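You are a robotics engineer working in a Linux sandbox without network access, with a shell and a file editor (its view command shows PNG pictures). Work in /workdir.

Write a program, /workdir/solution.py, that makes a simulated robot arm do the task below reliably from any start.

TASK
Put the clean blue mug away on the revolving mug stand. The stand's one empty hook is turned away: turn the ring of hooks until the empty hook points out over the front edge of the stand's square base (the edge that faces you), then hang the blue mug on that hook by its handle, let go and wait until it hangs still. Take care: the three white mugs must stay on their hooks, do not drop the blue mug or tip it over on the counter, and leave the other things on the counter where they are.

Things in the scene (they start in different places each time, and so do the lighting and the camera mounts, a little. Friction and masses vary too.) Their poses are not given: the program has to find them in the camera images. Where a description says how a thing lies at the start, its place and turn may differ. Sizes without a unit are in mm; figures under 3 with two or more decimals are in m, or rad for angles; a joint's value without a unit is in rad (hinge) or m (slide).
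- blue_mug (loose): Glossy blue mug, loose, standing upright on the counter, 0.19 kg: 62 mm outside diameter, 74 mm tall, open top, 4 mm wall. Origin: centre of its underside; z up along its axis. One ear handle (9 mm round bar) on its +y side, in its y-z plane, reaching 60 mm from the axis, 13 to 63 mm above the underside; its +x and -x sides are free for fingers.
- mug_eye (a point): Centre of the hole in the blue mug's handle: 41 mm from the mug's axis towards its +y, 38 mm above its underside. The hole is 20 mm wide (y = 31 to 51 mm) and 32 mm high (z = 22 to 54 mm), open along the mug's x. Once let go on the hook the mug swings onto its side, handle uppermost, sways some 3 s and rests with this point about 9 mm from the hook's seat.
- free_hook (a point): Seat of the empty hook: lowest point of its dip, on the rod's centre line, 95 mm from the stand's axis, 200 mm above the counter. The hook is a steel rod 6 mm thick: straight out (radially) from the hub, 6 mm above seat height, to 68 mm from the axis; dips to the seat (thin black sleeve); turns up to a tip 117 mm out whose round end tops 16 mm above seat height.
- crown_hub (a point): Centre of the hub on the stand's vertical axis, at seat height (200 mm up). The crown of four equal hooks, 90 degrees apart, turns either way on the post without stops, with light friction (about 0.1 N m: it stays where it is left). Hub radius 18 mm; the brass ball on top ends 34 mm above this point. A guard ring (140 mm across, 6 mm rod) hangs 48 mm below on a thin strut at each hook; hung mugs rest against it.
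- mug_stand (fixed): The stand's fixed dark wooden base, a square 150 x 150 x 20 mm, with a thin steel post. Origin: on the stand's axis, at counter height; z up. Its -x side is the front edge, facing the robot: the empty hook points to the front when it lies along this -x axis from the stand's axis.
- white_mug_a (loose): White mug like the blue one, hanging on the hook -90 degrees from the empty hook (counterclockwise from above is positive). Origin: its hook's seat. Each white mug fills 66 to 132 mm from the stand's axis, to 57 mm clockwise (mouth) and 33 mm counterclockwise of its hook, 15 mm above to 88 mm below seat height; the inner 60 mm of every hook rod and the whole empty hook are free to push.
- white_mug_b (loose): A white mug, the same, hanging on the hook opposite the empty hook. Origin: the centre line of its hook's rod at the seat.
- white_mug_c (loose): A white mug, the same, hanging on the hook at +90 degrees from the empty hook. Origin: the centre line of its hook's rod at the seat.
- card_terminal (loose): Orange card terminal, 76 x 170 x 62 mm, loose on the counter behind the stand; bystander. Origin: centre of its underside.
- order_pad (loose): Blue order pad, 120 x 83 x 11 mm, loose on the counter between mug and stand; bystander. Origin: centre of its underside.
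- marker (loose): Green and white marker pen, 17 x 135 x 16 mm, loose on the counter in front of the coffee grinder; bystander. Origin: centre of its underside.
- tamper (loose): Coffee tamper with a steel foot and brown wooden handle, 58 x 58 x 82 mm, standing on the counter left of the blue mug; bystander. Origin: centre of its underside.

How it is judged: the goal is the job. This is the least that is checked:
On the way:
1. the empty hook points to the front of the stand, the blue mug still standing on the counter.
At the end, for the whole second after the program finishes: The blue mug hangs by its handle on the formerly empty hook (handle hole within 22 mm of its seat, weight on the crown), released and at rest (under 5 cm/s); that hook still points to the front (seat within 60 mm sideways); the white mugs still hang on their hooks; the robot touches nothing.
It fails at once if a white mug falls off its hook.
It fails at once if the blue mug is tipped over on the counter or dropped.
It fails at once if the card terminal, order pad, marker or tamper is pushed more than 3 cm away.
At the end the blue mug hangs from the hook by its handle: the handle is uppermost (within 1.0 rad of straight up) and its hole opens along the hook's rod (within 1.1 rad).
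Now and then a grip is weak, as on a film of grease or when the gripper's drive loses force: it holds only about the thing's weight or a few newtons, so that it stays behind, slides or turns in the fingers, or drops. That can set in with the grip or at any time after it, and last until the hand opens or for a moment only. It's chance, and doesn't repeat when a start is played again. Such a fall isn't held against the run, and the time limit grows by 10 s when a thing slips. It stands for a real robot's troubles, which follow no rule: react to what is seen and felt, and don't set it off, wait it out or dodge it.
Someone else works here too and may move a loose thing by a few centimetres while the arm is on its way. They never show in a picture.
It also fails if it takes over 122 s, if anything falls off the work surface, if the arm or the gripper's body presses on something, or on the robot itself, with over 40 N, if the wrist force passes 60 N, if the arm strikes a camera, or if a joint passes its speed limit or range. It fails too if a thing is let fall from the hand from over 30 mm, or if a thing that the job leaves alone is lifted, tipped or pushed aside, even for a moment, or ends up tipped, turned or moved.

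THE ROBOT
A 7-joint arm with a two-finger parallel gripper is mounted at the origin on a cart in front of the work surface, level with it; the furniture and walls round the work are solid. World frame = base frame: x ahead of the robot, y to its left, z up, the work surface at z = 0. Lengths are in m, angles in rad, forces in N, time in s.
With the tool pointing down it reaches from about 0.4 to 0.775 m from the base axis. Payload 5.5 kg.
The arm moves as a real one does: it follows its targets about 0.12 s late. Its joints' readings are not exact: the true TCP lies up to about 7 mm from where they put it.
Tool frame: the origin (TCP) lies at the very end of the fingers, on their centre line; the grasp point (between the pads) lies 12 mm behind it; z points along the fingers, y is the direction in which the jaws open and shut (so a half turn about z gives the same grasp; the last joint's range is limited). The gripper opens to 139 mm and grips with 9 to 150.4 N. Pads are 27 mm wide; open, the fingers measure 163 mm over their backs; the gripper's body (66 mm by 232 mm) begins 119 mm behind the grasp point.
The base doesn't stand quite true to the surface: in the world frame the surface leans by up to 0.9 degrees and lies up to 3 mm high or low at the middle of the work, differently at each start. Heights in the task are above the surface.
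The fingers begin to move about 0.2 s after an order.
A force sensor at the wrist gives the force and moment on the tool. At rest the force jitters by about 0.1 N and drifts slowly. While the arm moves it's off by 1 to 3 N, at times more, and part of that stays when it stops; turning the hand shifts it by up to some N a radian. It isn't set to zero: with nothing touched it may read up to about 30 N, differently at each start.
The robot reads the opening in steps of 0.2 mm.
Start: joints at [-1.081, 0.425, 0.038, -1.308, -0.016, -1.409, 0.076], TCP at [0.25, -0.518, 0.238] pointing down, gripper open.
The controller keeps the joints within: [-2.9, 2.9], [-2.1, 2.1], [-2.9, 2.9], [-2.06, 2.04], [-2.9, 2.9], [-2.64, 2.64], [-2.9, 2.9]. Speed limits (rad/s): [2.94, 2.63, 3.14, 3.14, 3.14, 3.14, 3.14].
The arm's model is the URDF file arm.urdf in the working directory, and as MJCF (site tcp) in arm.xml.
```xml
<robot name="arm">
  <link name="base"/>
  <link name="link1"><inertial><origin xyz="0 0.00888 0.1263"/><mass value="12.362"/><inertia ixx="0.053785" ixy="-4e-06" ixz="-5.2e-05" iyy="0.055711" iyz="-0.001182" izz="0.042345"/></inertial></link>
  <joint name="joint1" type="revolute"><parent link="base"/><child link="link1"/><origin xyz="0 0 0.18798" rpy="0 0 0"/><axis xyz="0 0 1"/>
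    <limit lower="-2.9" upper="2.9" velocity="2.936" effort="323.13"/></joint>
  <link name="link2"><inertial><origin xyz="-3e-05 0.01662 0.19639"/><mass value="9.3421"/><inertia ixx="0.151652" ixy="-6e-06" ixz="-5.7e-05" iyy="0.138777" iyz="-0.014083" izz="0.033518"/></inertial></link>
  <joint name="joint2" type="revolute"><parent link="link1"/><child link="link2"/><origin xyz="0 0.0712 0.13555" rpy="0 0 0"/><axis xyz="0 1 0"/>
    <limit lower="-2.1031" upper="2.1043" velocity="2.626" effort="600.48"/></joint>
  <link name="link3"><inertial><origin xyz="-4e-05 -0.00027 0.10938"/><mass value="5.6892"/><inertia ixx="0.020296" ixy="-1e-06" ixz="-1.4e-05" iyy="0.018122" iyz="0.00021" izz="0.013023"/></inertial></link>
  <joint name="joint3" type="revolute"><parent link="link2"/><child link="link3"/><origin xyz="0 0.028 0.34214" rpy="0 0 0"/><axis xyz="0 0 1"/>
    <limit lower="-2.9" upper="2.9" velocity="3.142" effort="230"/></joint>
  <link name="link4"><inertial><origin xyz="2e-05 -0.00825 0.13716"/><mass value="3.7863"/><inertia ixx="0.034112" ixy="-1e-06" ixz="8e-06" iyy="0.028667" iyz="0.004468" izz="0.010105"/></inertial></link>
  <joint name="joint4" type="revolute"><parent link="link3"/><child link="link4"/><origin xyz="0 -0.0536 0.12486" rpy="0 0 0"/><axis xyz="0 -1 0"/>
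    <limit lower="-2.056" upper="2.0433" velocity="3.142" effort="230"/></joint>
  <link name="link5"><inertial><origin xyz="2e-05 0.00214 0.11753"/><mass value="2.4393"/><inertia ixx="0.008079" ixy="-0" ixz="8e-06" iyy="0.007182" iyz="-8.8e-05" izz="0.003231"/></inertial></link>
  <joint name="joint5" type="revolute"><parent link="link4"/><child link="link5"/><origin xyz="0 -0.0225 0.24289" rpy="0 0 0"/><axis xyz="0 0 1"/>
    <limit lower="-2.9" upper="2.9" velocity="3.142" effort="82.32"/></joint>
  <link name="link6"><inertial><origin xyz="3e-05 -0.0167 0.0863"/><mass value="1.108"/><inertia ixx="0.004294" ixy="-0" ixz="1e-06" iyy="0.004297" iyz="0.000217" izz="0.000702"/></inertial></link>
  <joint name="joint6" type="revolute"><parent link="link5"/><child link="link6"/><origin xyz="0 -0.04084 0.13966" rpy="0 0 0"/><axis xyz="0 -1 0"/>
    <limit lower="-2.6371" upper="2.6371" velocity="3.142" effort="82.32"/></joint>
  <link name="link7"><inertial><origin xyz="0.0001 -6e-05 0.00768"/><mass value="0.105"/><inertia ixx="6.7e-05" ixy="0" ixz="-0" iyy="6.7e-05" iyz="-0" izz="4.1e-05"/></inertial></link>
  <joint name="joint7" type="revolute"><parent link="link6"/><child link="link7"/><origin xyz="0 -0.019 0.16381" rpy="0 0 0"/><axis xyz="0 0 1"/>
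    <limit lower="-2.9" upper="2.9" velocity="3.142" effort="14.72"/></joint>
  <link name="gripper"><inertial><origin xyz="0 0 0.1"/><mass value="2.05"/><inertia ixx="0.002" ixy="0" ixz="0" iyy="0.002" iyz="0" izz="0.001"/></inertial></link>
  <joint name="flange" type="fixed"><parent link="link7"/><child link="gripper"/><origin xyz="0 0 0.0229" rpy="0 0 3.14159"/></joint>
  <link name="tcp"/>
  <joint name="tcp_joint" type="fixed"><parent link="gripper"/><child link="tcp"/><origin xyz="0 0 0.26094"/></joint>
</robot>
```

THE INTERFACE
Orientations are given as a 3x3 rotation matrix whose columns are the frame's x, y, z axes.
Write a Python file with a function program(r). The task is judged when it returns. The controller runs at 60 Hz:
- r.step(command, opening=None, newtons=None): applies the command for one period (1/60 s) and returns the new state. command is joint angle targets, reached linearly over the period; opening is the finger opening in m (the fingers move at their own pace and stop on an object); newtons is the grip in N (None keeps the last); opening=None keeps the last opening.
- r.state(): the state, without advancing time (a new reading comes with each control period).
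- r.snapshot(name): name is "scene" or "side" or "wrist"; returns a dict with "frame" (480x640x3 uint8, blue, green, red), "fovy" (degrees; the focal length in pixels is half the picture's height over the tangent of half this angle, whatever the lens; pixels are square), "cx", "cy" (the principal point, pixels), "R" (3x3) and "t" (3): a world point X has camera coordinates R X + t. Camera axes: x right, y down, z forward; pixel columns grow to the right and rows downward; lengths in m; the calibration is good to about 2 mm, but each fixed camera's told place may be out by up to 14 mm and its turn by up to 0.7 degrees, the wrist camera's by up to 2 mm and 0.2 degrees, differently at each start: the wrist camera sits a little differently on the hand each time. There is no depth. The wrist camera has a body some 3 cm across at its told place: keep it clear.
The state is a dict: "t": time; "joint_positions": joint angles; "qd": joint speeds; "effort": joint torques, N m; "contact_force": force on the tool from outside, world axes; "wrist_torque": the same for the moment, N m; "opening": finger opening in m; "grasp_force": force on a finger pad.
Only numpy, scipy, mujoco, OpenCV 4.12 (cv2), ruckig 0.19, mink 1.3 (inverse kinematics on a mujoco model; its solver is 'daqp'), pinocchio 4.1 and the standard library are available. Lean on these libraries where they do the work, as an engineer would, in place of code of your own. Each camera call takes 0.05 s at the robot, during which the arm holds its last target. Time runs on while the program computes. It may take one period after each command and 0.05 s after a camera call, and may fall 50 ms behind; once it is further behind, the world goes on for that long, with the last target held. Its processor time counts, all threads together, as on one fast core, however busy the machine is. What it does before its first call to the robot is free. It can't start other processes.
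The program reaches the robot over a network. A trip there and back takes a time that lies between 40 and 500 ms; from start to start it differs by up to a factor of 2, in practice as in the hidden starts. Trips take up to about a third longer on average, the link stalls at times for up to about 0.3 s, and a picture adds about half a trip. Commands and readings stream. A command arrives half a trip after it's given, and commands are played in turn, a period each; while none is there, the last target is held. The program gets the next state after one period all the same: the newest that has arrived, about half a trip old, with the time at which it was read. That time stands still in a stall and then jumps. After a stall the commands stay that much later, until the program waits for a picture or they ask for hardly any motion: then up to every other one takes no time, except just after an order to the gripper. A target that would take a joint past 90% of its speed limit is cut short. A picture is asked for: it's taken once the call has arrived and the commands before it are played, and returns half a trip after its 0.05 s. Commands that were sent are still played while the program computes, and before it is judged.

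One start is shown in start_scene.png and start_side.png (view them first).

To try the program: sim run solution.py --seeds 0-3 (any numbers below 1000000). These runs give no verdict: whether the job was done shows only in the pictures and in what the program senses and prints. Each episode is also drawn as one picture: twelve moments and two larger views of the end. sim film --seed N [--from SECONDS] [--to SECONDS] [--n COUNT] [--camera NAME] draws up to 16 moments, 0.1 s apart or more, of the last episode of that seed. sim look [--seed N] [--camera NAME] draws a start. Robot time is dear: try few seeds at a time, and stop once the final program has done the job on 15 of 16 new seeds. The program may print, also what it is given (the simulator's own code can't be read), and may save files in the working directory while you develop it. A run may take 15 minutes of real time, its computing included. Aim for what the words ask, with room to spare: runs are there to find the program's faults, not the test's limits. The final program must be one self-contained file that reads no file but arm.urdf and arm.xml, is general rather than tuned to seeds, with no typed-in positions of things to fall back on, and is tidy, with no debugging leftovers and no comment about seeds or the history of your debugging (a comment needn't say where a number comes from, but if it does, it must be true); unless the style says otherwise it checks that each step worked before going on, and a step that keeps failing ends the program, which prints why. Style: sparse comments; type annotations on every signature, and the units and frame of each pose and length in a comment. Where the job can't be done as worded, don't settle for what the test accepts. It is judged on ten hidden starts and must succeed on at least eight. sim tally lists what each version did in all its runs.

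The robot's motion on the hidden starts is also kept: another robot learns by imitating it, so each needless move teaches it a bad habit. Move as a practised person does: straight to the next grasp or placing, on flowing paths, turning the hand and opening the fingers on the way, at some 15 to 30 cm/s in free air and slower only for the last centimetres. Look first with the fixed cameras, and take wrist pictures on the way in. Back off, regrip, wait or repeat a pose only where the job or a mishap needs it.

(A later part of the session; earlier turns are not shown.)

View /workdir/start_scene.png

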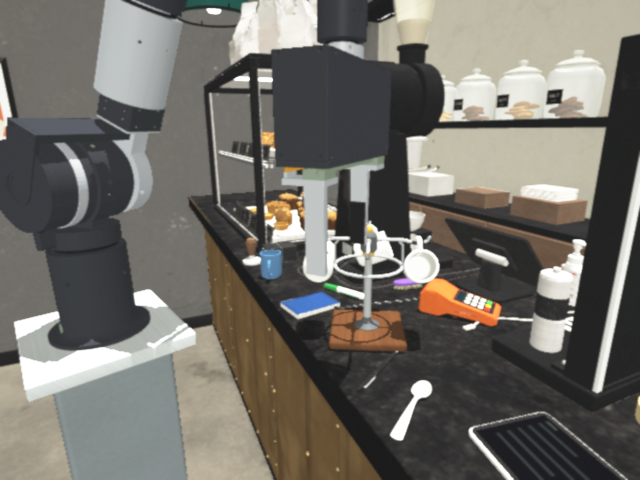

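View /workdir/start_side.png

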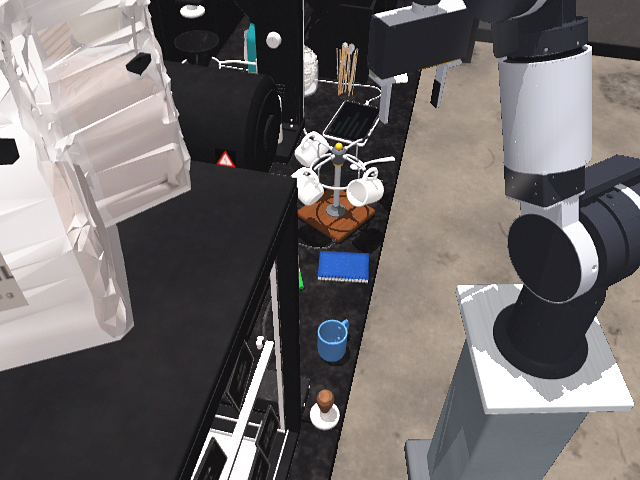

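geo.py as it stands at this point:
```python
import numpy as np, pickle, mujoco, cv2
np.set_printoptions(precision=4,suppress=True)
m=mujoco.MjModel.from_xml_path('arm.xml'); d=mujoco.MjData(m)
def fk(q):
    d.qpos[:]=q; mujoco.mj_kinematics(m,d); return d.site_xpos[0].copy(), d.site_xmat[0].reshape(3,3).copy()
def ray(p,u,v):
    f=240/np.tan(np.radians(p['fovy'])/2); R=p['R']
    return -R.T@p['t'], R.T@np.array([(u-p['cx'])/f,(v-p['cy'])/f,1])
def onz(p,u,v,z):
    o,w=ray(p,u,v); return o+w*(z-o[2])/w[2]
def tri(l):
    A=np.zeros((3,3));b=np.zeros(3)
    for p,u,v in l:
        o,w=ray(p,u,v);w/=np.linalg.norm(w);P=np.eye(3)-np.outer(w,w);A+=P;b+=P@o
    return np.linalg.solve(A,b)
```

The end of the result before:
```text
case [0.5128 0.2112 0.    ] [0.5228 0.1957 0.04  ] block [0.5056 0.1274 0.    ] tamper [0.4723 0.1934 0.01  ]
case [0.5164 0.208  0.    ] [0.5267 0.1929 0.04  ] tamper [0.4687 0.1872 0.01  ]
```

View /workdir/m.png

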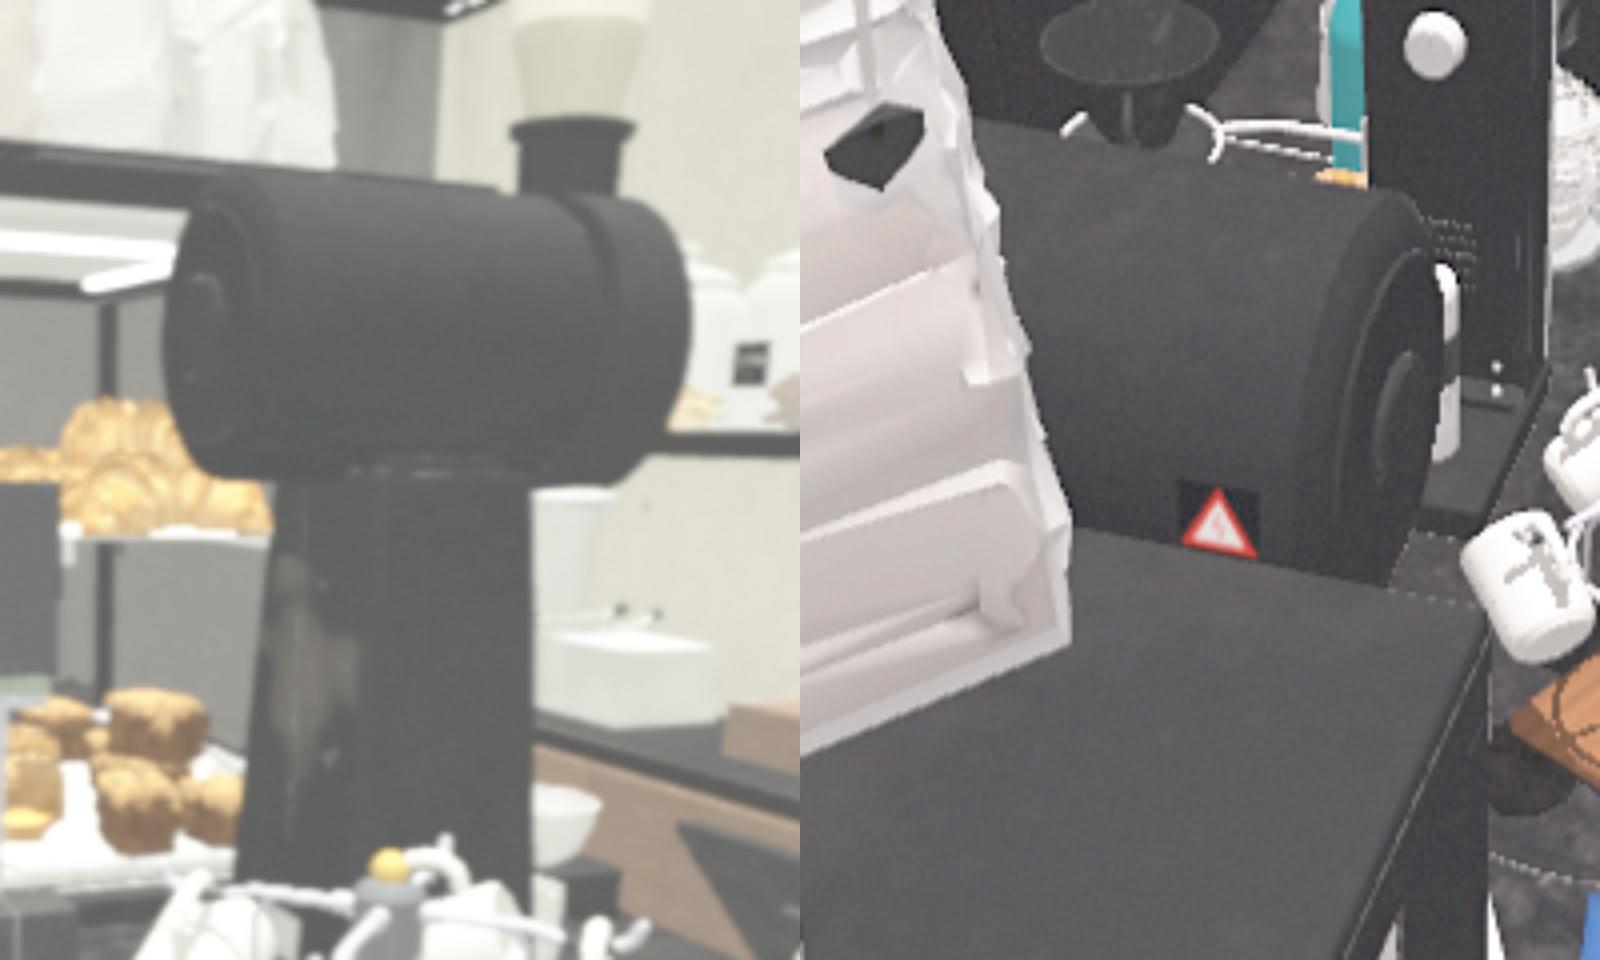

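```bash
cd /workdir; python -c "
from geo import *
import glob
D=[pickle.load(open(f,'rb')) for f in sorted(glob.glob('data/v*.pkl'))]
o=D[1]
print(tri([(o['scene4'],280+195/4,20+320/4),(o['side'],130+(1405-800)/4,20+420/4)]))
"
```

```text
[ 0.5529 -0.0842  0.4899]
```

```bash
cd /workdir; cat > a_head.py <<'E'
"""Turn the mug stand's empty hook to the front and hang the blue mug on it.

Lengths are in m, angles in rad, forces in N and times in s. Frames:
  world  the robot's base frame.
  tool   origin at the fingertips, z along the fingers, y along the jaws, camera on its +x side.
  mug    origin at the centre of its underside, z up its axis, x towards the handle.
  hook   origin at the crown's hub, x out along the empty hook, z up.
A pose is (x, y, z, yaw) in the world frame. The hand always points down and its yaw is that of
the tool's x axis. A mug's pose has a fifth entry, its tilt about the jaws' axis.
"""
from dataclasses import dataclass
from typing import Any, Callable

import cv2
import mink
import mujoco
import numpy as np
import ruckig
from scipy.optimize import least_squares

Array = np.ndarray
cv2.setNumThreads(1)

# Mug: m, mug frame.
MUG_RADIUS = 0.031
MUG_HEIGHT = 0.074
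BAR_RADIUS = 0.0045
EYE = np.array([0.041, 0.0, 0.038])
HANDLE = np.array([[0.031 + 0.0245 * np.sin(a), 0.0, 0.038 + 0.0205 * np.cos(a)]
                   for a in np.linspace(0.0, np.pi, 19)])

# Stand: m; the two heights are above the counter, the rest is in the hook frame.
HUB_HEIGHT = 0.200
BASE_HEIGHT = 0.020
BASE_HALF = 0.075
BALL_Z = 0.026
ROD_RADIUS = 0.003
ROD_Z = 0.006
RING_RADIUS = 0.0695
RING_Z = -0.048
SEAT_X = 0.095
TIP_X = 0.117


class Failure(Exception):
    """A step that could not be made to work."""


def wrap(angle: float) -> float:
    return (angle + np.pi) % (2 * np.pi) - np.pi


def bearing(vector: Array) -> float:
    return float(np.arctan2(vector[1], vector[0]))


def rotation(yaw: float, tilt: float = 0.0) -> Array:
    c, s, ct, st = np.cos(yaw), np.sin(yaw), np.cos(tilt), np.sin(tilt)
    return np.array([[c * ct, -s, c * st], [s * ct, c, s * st], [-st, 0.0, ct]])


def place(pose: Array, points: Array) -> Array:
    """Points (m) from the frame of `pose` into the world frame."""
    return np.asarray(points) @ rotation(*pose[3:]).T + pose[:3]


def circle(radius: float, z: float, count: int) -> Array:
    """Points (m) on a level circle about a frame's z axis."""
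    a = np.linspace(0.0, 2 * np.pi, count, endpoint=False)
    return np.column_stack([radius * np.cos(a), radius * np.sin(a), np.full(count, z)])

E
cat > b_vision.py <<'E'

class View:
    """A picture with its calibration. Points are in m in the world frame."""

    def __init__(self, shot: dict[str, Any]) -> None:
        self.frame = np.asarray(shot["frame"])
        self.R, self.t = np.asarray(shot["R"]), np.asarray(shot["t"])
        self.focal = self.frame.shape[0] / 2 / np.tan(np.radians(shot["fovy"]) / 2)
        self.centre = np.array([shot["cx"], shot["cy"]])
        self.origin = -self.R.T @ self.t
        self.hsv = cv2.cvtColor(cv2.blur(self.frame, (3, 3)), cv2.COLOR_BGR2HSV)
        self.clear = np.ones(self.frame.shape[:2], np.float32)

    def project(self, points: Array) -> Array:
        local = points @ self.R.T + self.t
        return self.focal * local[..., :2] / local[..., 2:] + self.centre

    def scale(self, points: Array) -> Array:
        """Pixels per m at the points."""
        return self.focal / (points @ self.R[2] + self.t[2])

    def on_level(self, pixel: Array, z: float) -> Array:
        ray = self.R.T @ np.append((np.asarray(pixel) - self.centre) / self.focal, 1.0)
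        return self.origin + ray * (z - self.origin[2]) / ray[2]

    def mix(self, blue: float, green: float, red: float) -> Array:
        mixed = self.frame.astype(np.float32) @ np.array([blue, green, red], np.float32)
        return cv2.GaussianBlur(mixed, (0, 0), 0.7)

    def mask_hand(self, hand: Array, opening: float) -> None:
        """Mark what the gripper hides; `hand` is its pose, `opening` in m."""
        gap = opening / 2
        parts = [[(x, y, 0.128) for x in (-0.035, 0.035) for y in (-0.12, 0.12)]
                 + [(-0.035, y, 0.2) for y in (-0.12, 0.12)]]
        for side in (-1, 1):
            parts.append([(x, side * y, z) for x in (-0.016, 0.016) for z in (-0.002, 0.13)
                          for y in (gap - 0.002, gap + 0.015)])
        for corners in parts:
            pixels = self.project(place(hand, np.array(corners)))
            cv2.fillConvexPoly(self.clear, cv2.convexHull(pixels.round().astype(np.int32)), 0.0)


def sample(image: Array, pixels: Array) -> Array:
    grid = np.asarray(pixels, np.float32).reshape(-1, pixels.shape[-2], 2)
    return cv2.remap(image, grid, None, cv2.INTER_LINEAR).reshape(pixels.shape[:-1])


@dataclass
class Outline:
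    """Lines of a model: points and tangents in its own frame, with a radius (m) about each."""
    points: Array
    tangents: Array
    radius: Array

    def seen(self, view: View, pose: Array) -> tuple[Array, Array, Array]:
        """Pixels, unit normals (left of the tangent as seen) and radii in pixels."""
        world = place(pose, self.points)
        pixels = view.project(world)
        along = view.project(place(pose, self.points + 1e-3 * self.tangents)) - pixels
        along /= np.linalg.norm(along, axis=1, keepdims=True) + 1e-9
        return pixels, along[:, ::-1] * [1, -1], self.radius * view.scale(world)


def fit_outline(view: View, image: Array, outline: Callable[[Array], Outline], start: Array,
                spread: Array, reaches: tuple[float, ...], rods: bool) -> tuple[Array, float]:
    """Pull a model's pose onto bright rods, or onto edges that darken along the normals.

    `spread` is how far each entry may be from `start`, `reaches` the search widths in pixels.
    Returns the pose and the share of the visible outline that was matched.
    """
    pose, matched = np.array(start, float), 0.0
    for reach in reaches:
        model = outline(pose)
        pixels, normals, radii = model.seen(view, pose)
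        steps = np.arange(-reach, reach + 0.01, 0.25)

        def profile(shift: Array) -> Array:
            offsets = steps + shift[:, None]
            return sample(image, pixels[:, None] + offsets[..., None] * normals[:, None])

        response = np.maximum(profile(radii - 1) - profile(radii + 1), 0)
        if rods:
            response = np.sqrt(response * np.maximum(profile(1 - radii) - profile(-1 - radii), 0))
        visible = sample(view.clear, pixels + radii[:, None] * normals) > 0.99
        if visible.sum() < 12:
            return pose, 0.0
        best = response.argmax(axis=1)
        strength = response.max(axis=1)
        typical = max(float(np.percentile(strength[visible], 60)), 4.0)
        weight = np.minimum(strength / typical, 1.0)
        weight *= visible & (weight > 0.2) & (best > 0) & (best < len(steps) - 1)
        found = pixels + steps[best, None] * normals

        def misses(x: Array) -> Array:
            world = place(x, model.points)
            swell = 0.0 if rods else model.radius * view.scale(world) - radii
            return np.sum((view.project(world) - found) * normals, axis=1) + swell

        def residuals(x: Array) -> Array:
            soft = max(0.6, reach / 5)
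            miss = misses(x)
            robust = np.sign(miss) * soft * np.sqrt(np.log1p((miss / soft) ** 2))
            return np.concatenate([weight * robust, (x - start) / spread])

        pose = least_squares(residuals, pose, x_scale=spread, method="lm", xtol=1e-4,
                             ftol=1e-3, max_nfev=60).x
        matched = float(np.sum((weight > 0) & (np.abs(misses(pose)) < 1.2)) / visible.sum())
    return pose, matched


def brass_balls(view: View) -> list[Array]:
    """Where the round yellow spots would lie at the height of the stand's ball (m, world)."""
    mask = cv2.inRange(view.hsv, (14, 95, 70), (34, 255, 255))
    _, _, stats, centres = cv2.connectedComponentsWithStats(mask)
    spots = []
    for (_, _, width, height, area), centre in zip(stats[1:], centres[1:]):
        point = view.on_level(centre, HUB_HEIGHT + BALL_Z)
        size = 0.016 * view.scale(point)
        if 0.5 * size < min(width, height) and max(width, height) < 1.6 * size:
            spots.append((abs(np.log(area / (np.pi / 4 * size ** 2))), point))
    return [point for _, point in sorted(spots, key=lambda spot: spot[0])]


def wood_mask(view: View) -> Array:
    return (cv2.inRange(view.hsv, (3, 80, 30), (17, 255, 255)) > 0).astype(np.float32)


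def find_stand(view: View) -> Array | None:
    """Rough place of the hub (m, world): a brass ball with the wooden base below it."""
    wood = wood_mask(view)
    disc = np.vstack([circle(radius, BASE_HEIGHT, 24) for radius in (0.035, 0.05, 0.065)])
    best, most = None, 0.2
    for ball in brass_balls(view):
        share = sample(wood, view.project(disc + ball * [1, 1, 0])).mean()
        if share > most and 0.3 < np.hypot(*ball[:2]) < 0.9:
            best, most = ball - [0, 0, BALL_Z], share
    return best


def crown_outline(_: Array) -> Outline:
    ring = circle(RING_RADIUS, RING_Z, 48)
    spokes = np.repeat(circle(1.0, 0.0, 4), 10, axis=0)
    rods = spokes * np.tile(np.linspace(0.030, 0.066, 10), 4)[:, None] + [0, 0, ROD_Z]
    tangents = np.vstack([np.cross([0, 0, 1], ring) / RING_RADIUS, spokes])
    return Outline(np.vstack([ring, rods]), tangents, np.full(len(tangents), ROD_RADIUS))


def find_crown(view: View, hub: Array, near_yaw: float) -> Array | None:
    """Pose of the crown near `hub` (m, world), along the hook closest to `near_yaw`."""
    grey = np.sqrt(view.mix(85.0, 85.0, 85.0))
    model = crown_outline(hub)
    balls = [b for b in brass_balls(view) if np.linalg.norm(b[:2] - hub[:2]) < 0.06]
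    for centre in balls[:2] + [hub]:
        def rod_contrast(yaw: float) -> float:
            pixels, normals, radii = model.seen(view, np.array([*centre[:2], hub[2], yaw]))
            flank = 2 * radii[:, None] * normals
            sides = np.maximum(sample(grey, pixels + flank), sample(grey, pixels - flank))
            return float(np.clip(sample(grey, pixels) - sides, 0, 40)[48:].sum())

        yaw = max(near_yaw + np.radians(np.arange(-45, 45, 2)), key=rod_contrast)
        pose, matched = fit_outline(view, grey, crown_outline, np.array([*centre[:2], hub[2], yaw]),
                                    np.array([0.02, 0.02, 0.02, 0.2]), (7, 4, 2.5), rods=True)
        if matched > 0.6 and abs(pose[2] - HUB_HEIGHT) < 0.025:
            return pose
    return None


def empty_hook(view: View, crown: Array) -> Array | None:
    """The crown's pose turned to the one hook without a white mug under it."""
    spot = np.vstack([circle(radius, -0.045, 16) for radius in (0.008, 0.015, 0.022)])
    spot += [0.099, -0.012, 0.0]
    white = (np.clip((view.hsv[..., 2] - np.float32(70)) / 60, 0, 1)
             * np.clip((np.float32(50) - view.hsv[..., 1]) / 25, 0, 1))
    poses = [crown + [0, 0, 0, k * np.pi / 2] for k in range(4)]
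    shares = []
    for pose in poses:
        pixels = view.project(place(pose, spot))
        clear = sample(view.clear, pixels)
        shares.append((np.sum(sample(white, pixels) * clear) + 2) / (clear.sum() + 3))
    first, second = np.argsort(shares)[:2]
    return poses[first] if shares[second] - shares[first] > 0.2 else None


def base_outline(_: Array) -> Outline:
    outward = np.repeat(circle(1.0, 0.0, 4), 20, axis=0)
    tangents = np.cross(outward, [0, 0, 1])
    points = BASE_HALF * outward + np.tile(np.linspace(-0.066, 0.066, 20), 4)[:, None] * tangents
    return Outline(points, tangents, np.zeros(len(points)))


def find_front(view: View, crown: Array) -> float | None:
    """World yaw of the outward normal of the base's edge that faces the robot."""
    wood, model = wood_mask(view), base_outline(crown)
    top = crown[:3] + [0, 0, BASE_HEIGHT - HUB_HEIGHT]
    to_robot = bearing(-crown)

    def edge_contrast(yaw: float) -> float:
        pixels, normals, _ = model.seen(view, np.append(top, yaw))
        step = sample(wood, pixels - 3 * normals) - sample(wood, pixels + 3 * normals)
        return float(step.sum())

    yaw = max(to_robot + np.radians(np.arange(-45, 45, 2)), key=edge_contrast)
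    pose, matched = fit_outline(view, view.mix(-1.0, 0.0, 1.0), base_outline, np.append(top, yaw),
                                np.array([0.004, 0.004, 0.003, 0.1]), (4, 2.5), rods=False)
    return float(pose[3]) if matched > 0.25 else None


def mug_colour(view: View) -> Array:
    """1 where a pixel has the mug's blue, 0 for the order pad's deeper blue, else -1."""
    hue = view.hsv[..., 0]
    blue = cv2.inRange(view.hsv, (85, 60, 45), (120, 255, 255)) > 0
    return np.where(blue, np.clip((109.5 - hue) / 2, 0, 1), -1).astype(np.float32)


MUG_ENDS = np.vstack([circle(MUG_RADIUS, z, 24) for z in (0.001, MUG_HEIGHT - 0.001)])


def mug_silhouette(view: View, pose: Array, handle: bool = True) -> tuple[Array, Array]:
    """The mug as seen: a patch of ones and zeros and the pixel of the patch's corner."""
    body = view.project(place(pose, MUG_ENDS))
    bar = view.project(place(pose, HANDLE))
    both = np.vstack([body, bar])
    corner = np.floor(both.min(axis=0)).astype(int) - 12
    patch = np.zeros(np.minimum(both.max(axis=0) - corner + 13, 640).astype(int)[::-1], np.uint8)
    hull = cv2.convexHull(((body - corner) * 16).astype(np.int32))
    cv2.fillConvexPoly(patch, hull, 1, shift=4)
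    if handle:
        width = int(np.clip(2 * BAR_RADIUS * view.scale(place(pose, EYE)) - 0.5, 1, 40))
        cv2.polylines(patch, [((bar - corner) * 16).astype(np.int32)], False, 1, width, shift=4)
    return patch.astype(np.float32), corner


def overlap(view: View, image: Array, pose: Array) -> tuple[float, float]:
    """The sum of `image` over the visible part of the mug at `pose`, and that part's area."""
    patch, corner = mug_silhouette(view, pose)
    shift = np.array([[1.0, 0.0, -corner[0]], [0.0, 1.0, -corner[1]]])
    values, clear = (cv2.warpAffine(layer, shift, patch.shape[::-1], flags=cv2.INTER_NEAREST)
                     for layer in (image, view.clear))
    return float(np.sum(values * clear * patch)), float(np.sum(clear * patch))


def mug_outline(view: View, pose: Array) -> Outline:
    """The parts of the mug's edges that lie on its silhouette, normals pointing outwards."""
    ends = np.vstack([circle(MUG_RADIUS - 0.002, z, 60) for z in (0.002, MUG_HEIGHT - 0.002)])
    camera = rotation(*pose[3:]).T @ (view.origin - pose[:3])
    graze = np.arccos(min(MUG_RADIUS / np.hypot(*camera[:2]), 1.0))
    walls = np.array([[MUG_RADIUS * np.cos(a), MUG_RADIUS * np.sin(a), z]
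                      for a in (bearing(camera) - graze, bearing(camera) + graze)
                      for z in np.linspace(0.008, MUG_HEIGHT - 0.008, 6)])
    points = np.vstack([ends, walls, HANDLE])
    tangents = np.vstack([np.cross([0, 0, 1], ends), np.tile([0, 0, 1.0], (len(walls), 1)),
                          np.gradient(HANDLE, axis=0)])
    radius = np.repeat([0.002, 0.0, BAR_RADIUS], [len(ends), len(walls), len(HANDLE)])
    model = Outline(np.tile(points, (2, 1)), np.vstack([tangents, -tangents]), np.tile(radius, 2))
    pixels, normals, radii = model.seen(view, pose)
    patch, corner = mug_silhouette(view, pose)
    keep = sample(patch, pixels + (radii[:, None] + 1.5) * normals - corner) < 0.4
    return Outline(model.points[keep], model.tangents[keep], model.radius[keep])


def fit_mug(view: View, start: Array, spread: Array, reaches: tuple[float, ...]) -> tuple[Array, float]:
    return fit_outline(view, view.mix(-0.5, 1.5, -1.0), lambda pose: mug_outline(view, pose),
                       start, spread, reaches, rods=False)


def find_standing_mug(view: View, counter_z: float = 0.0) -> Array | None:
    """Pose of the blue mug standing upright on the counter (`counter_z`: m, world)."""
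    colour = mug_colour(view) * view.clear
    middle = np.array([0.0, 0.0, MUG_HEIGHT / 2])
    size = int(1.6 * MUG_RADIUS * view.scale(view.on_level(view.centre, middle[2])))
    pixel = np.array(cv2.minMaxLoc(cv2.blur(colour, (size, size)))[3])
    pose = np.append(view.on_level(pixel, counter_z + middle[2]) - middle, [0.0, 0.0])
    for _ in range(2):
        patch, corner = mug_silhouette(view, pose, handle=False)
        shift = np.array([[1.0, 0.0, size - corner[0]], [0.0, 1.0, size - corner[1]]])
        window = cv2.warpAffine(colour, shift, (patch.shape[1] + 2 * size, patch.shape[0] + 2 * size))
        offset = np.array(cv2.minMaxLoc(cv2.matchTemplate(window, patch, cv2.TM_CCORR))[3]) - size
        pixel = view.project(pose[:3] + middle) + offset
        pose[:3] = view.on_level(pixel, counter_z + middle[2]) - middle
    spread = np.array([0.02, 0.02, 0.003, 0.3, 1e-4])
    for _ in range(2):
        turns = [np.array([*pose[:3], yaw, 0.0]) for yaw in np.radians(np.arange(-180, 180, 8))]
        pose = max(turns, key=lambda turned: overlap(view, colour + 0.3, turned)[0])
        pose, matched = fit_mug(view, pose, spread, (4, 2.5))
    total, area = overlap(view, colour, pose)
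    return pose if matched > 0.55 and total > 0.4 * area else None

E
cat > viz.py <<'E'
import pickle,glob,time
exec(open('a_head.py').read()+open('b_vision.py').read())
np.set_printoptions(precision=4,suppress=True,linewidth=160)
_fo=fit_outline; LAST=[]
def fit_outline(*a,**k):
    r=_fo(*a,**k); LAST.append(round(r[1],2)); return r
def canvas(v,Z=2):
    im=cv2.resize(v.frame,None,fx=Z,fy=Z,interpolation=cv2.INTER_CUBIC)
    c=cv2.resize(v.clear,None,fx=Z,fy=Z,interpolation=cv2.INTER_NEAREST)<.5
    im[c,2]=np.minimum(im[c,2].astype(int)+50,255); return im
def dots(im,v,o,pose,col=(0,0,255),Z=2,edge=False):
    p,n,r=o.seen(v,pose)
    if edge: p=p+n*r[:,None]
    for u in p: cv2.circle(im,tuple(((u+.5)*Z-.5).round().astype(int)),1,col,-1)
def crop(im,c,w,h,Z=2): return cv2.getRectSubPix(im,(w,h),(float(c[0]*Z),float(c[1]*Z)))
def tile(ims,cols):
    ims=ims+[np.zeros_like(ims[0])]*(-len(ims)%cols)
    return np.vstack([np.hstack(ims[i:i+cols]) for i in range(0,len(ims),cols)])
E
cat > t1.py <<'E'
from viz import *
D=[pickle.load(open(f,'rb')) for f in sorted(glob.glob('data/v*.pkl'))]
ims=[]
for k in ['view','view2','pre','mug']:
  for o in D:
    S=View(o['side']);hub=find_stand(S)
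    v=View(o[k]);v.mask_hand(o[k]['cmd'],0 if 'view' in k else .139);im=canvas(v);t=time.process_time();LAST.clear()
    if k=='mug':
        m=find_standing_mug(v);print(m,find_standing_mug(S),LAST,time.process_time()-t);dots(im,v,mug_outline(v,m),m,edge=True);ims.append(crop(im,v.project(m[:3]),640,460));continue
    c=find_crown(v,hub,0);e=empty_hook(v,c);f=find_front(v,c)
    print(k,hub,c,e,f,LAST,time.process_time()-t)
    dots(im,v,crown_outline(c),c)
    if f: dots(im,v,base_outline(c),np.r_[c[:2],c[2]-.18,f],(0,255,0))
    if e is not None: dots(im,v,Outline(np.array([[.095,0,0],[.117,0,.013]]),np.ones((2,3)),np.zeros(2)),e,(0,255,255))
    ims.append(crop(im,v.project(c[:3]),640,460))
cv2.imwrite('m.png',tile(ims,3))
E
python t1.py
```

View /workdir/m.png

```text
view [ 0.437  -0.3829  0.2   ] [ 0.4463 -0.3775  0.1871 -0.568 ] [ 0.4463 -0.3775  0.1871  4.1444] 2.53501323191748 [0.91, 0.68] 0.017617633000000077
view [ 0.415 -0.43   0.2  ] [ 0.4231 -0.4226  0.1811  0.5145] [ 0.4231 -0.4226  0.1811  3.6561] 2.409856217850881 [0.84, 0.5] 0.01972719199999995
view [ 0.4632 -0.3996  0.2   ] [ 0.4486 -0.4387  0.1823  0.2134] [ 0.4486 -0.4387  0.1823  3.355 ] 2.263604926509817 [0.85, 0.55] 0.016965054000000146
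view2 [ 0.437  -0.3829  0.2   ] [ 0.4456 -0.3804  0.189  -0.5683] [ 0.4456 -0.3804  0.189   4.1441] 2.532075341417071 [0.9, 0.68] 0.01666533299999995
view2 [ 0.415 -0.43   0.2  ] [ 0.4226 -0.4252  0.1834  0.513 ] [ 0.4226 -0.4252  0.1834  3.6546] 2.416135722108744 [0.74, 0.44] 0.017728662999999978
view2 [ 0.4632 -0.3996  0.2   ] [ 0.4477 -0.4418  0.1834  0.2162] [ 0.4477 -0.4418  0.1834  3.3578] None [0.8, 0.25] 0.01711773300000008
pre [ 0.437  -0.3829  0.2   ] [ 0.4549 -0.3803  0.1912 -0.5711] [ 0.4549 -0.3803  0.1912  4.1413] 2.5393922406719747 [0.74, 0.54] 0.017258334000000097
pre [ 0.415 -0.43   0.2  ] [ 0.4292 -0.4241  0.1857  0.5124] [ 0.4292 -0.4241  0.1857  3.654 ] 2.43380655516679 [0.67, 0.54] 0.0180790529999999
pre [ 0.4632 -0.3996  0.2   ] [ 0.4559 -0.4381  0.1854  0.2103] [ 0.4559 -0.4381  0.1854  3.3519] 2.269663964364183 [0.68, 0.62] 0.01737382300000001
None [ 0.4592  0.0418 -0.0007  2.0211  0.    ] [0.39, 0.3, 0.7, 0.7] 0.058042377000000034
Traceback (most recent call last):
  File "/workdir/t1.py", line 9, in <module>
    m=find_standing_mug(v);print(m,find_standing_mug(S),LAST,time.process_time()-t);dots(im,v,mug_outline(v,m),m,edge=True);ims.append(crop(im,v.project(m[:3]),640,460));continue
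                                                                                              ~~~~~~~~~~~^^^^^
  File "<string>", line 316, in mug_outline
TypeError: 'NoneType' object is not subscriptable
```

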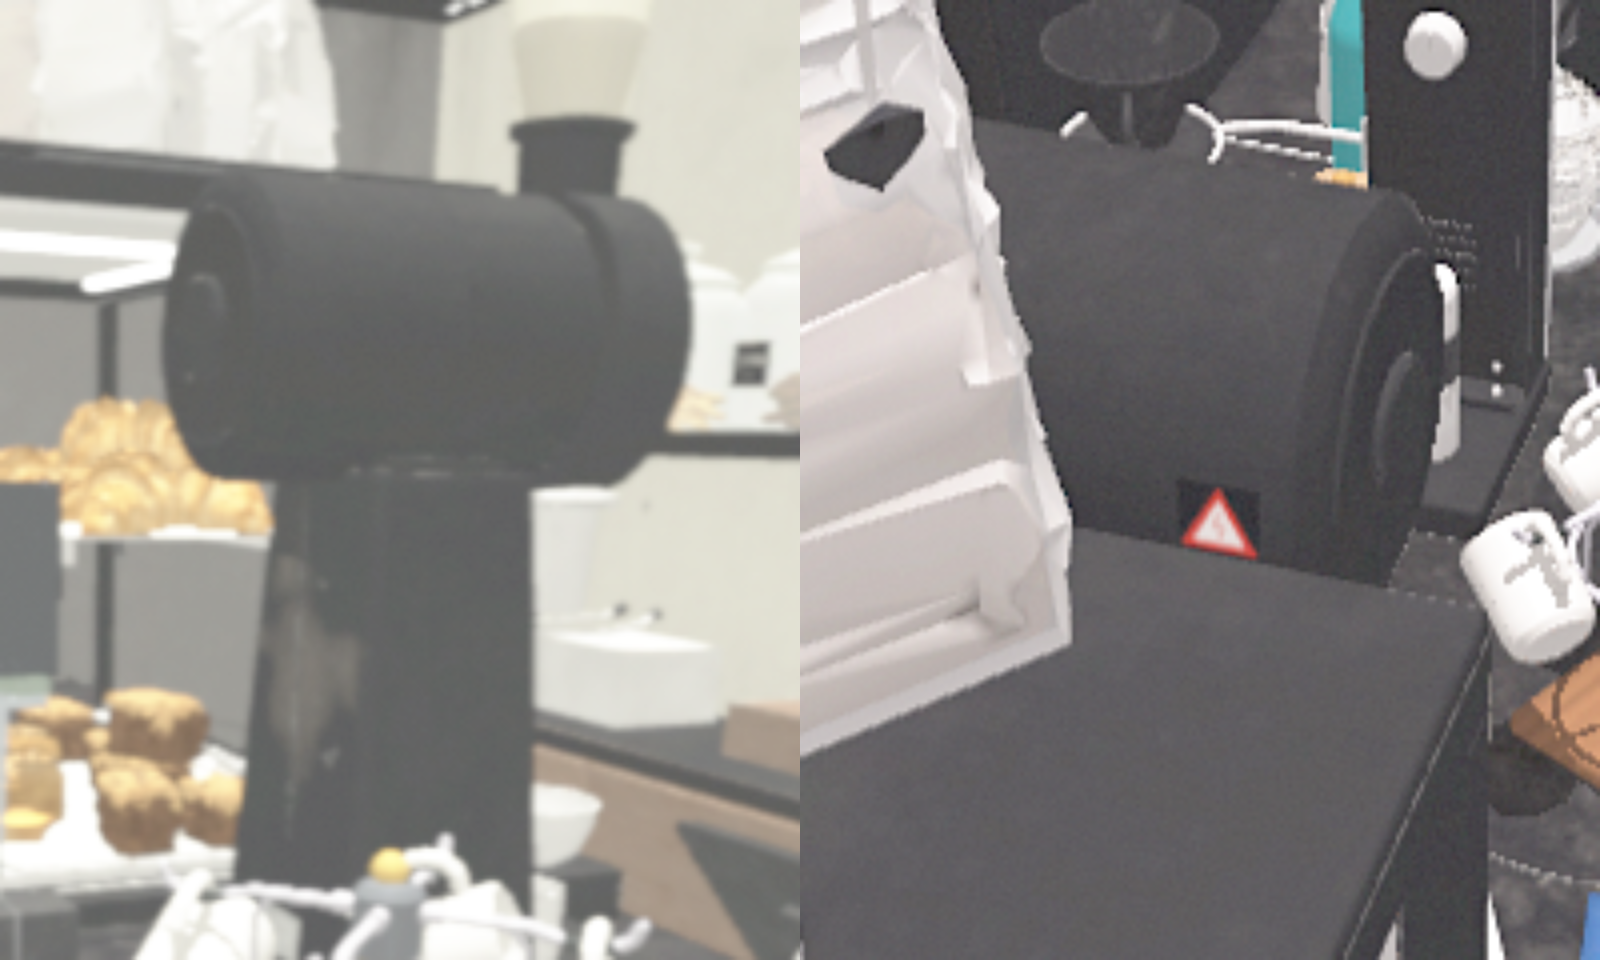

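```bash
cd /workdir; sed -i 's/^RING_RADIUS = .*/RING_RADIUS = 0.067/' a_head.py; sed -i 's/    return pose if matched > 0.55 and total > 0.4 \* area else None/    DBG.append((pose,matched,total\/area))\n&/' b_vision.py; sed -i 's/^_fo=/DBG=[];_fo=/' viz.py; sed -i 's/m=find_standing_mug(v);/find_standing_mug(v);m=DBG[-1][0];print(DBG[-1]);/' t1.py; python t1.py
```

View /workdir/m.png

```text
view [ 0.437  -0.3829  0.2   ] [ 0.4457 -0.3782  0.2015 -0.5687] [ 0.4457 -0.3782  0.2015  4.1436] 2.5289976183350014 [0.88, 0.68] 0.017322332999999968
view [ 0.415 -0.43   0.2  ] [ 0.4225 -0.4235  0.1957  0.5162] [ 0.4225 -0.4235  0.1957  3.6578] 2.418408008911049 [0.81, 0.62] 0.01729712299999997
view [ 0.4632 -0.3996  0.2   ] [ 0.4489 -0.4378  0.197   0.2136] [ 0.4489 -0.4378  0.197   3.3552] 2.2752897628675126 [0.85, 0.59] 0.016440443999999887
view2 [ 0.437  -0.3829  0.2   ] [ 0.4457 -0.3782  0.2019 -0.5684] [ 0.4457 -0.3782  0.2019  4.1439] 2.529529362534919 [0.88, 0.64] 0.015783784000000134
view2 [ 0.415 -0.43   0.2  ] [ 0.4225 -0.4234  0.1969  0.5121] [ 0.4225 -0.4234  0.1969  3.6537] 2.419070308581712 [0.82, 0.56] 0.016654893000000115
view2 [ 0.4632 -0.3996  0.2   ] [ 0.4489 -0.438   0.1963  0.2146] [ 0.4489 -0.438   0.1963  3.3561] 2.262579556032786 [0.83, 0.47] 0.016856612999999854
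pre [ 0.437  -0.3829  0.2   ] [ 0.4497 -0.3784  0.2028 -0.571 ] [ 0.4497 -0.3784  0.2028  4.1414] 2.533423361337526 [0.81, 0.55] 0.016530914000000063
pre [ 0.415 -0.43   0.2  ] [ 0.4241 -0.4221  0.1985  0.5063] [ 0.4241 -0.4221  0.1985  3.6478] 2.418317444663458 [0.63, 0.58] 0.016934373000000003
pre [ 0.4632 -0.3996  0.2   ] [ 0.4516 -0.4346  0.1976  0.2094] [ 0.4516 -0.4346  0.1976  3.351 ] 2.2665046235564046 [0.73, 0.65] 0.015908563999999847
(array([ 0.4359, -0.2068,  0.0005,  2.125 ,  0.    ]), 0.29850746268656714, 0.47345132743362833)
[ 0.4359 -0.2068  0.0005  2.125   0.    ] [ 0.4592  0.0418 -0.0007  2.0211  0.    ] [0.39, 0.3, 0.7, 0.7] 0.05240791899999997
(array([ 0.45  , -0.2068, -0.0024,  2.8135, -0.    ]), 0.4074074074074074, 0.7977021082966783)
[ 0.45   -0.2068 -0.0024  2.8135 -0.    ] [ 0.436   0.0512 -0.0003 -2.0922  0.    ] [0.43, 0.41, 0.68, 0.71] 0.055154919000000024
(array([ 0.4532, -0.1108, -0.0049, -1.2322, -0.    ]), 0.8666666666666667, 0.9464848822110926)
[ 0.4532 -0.1108 -0.0049 -1.2322 -0.    ] [ 0.4527 -0.0829 -0.0024 -1.2727 -0.    ] [0.84, 0.87, 0.62, 0.62] 0.056231067999999995
```

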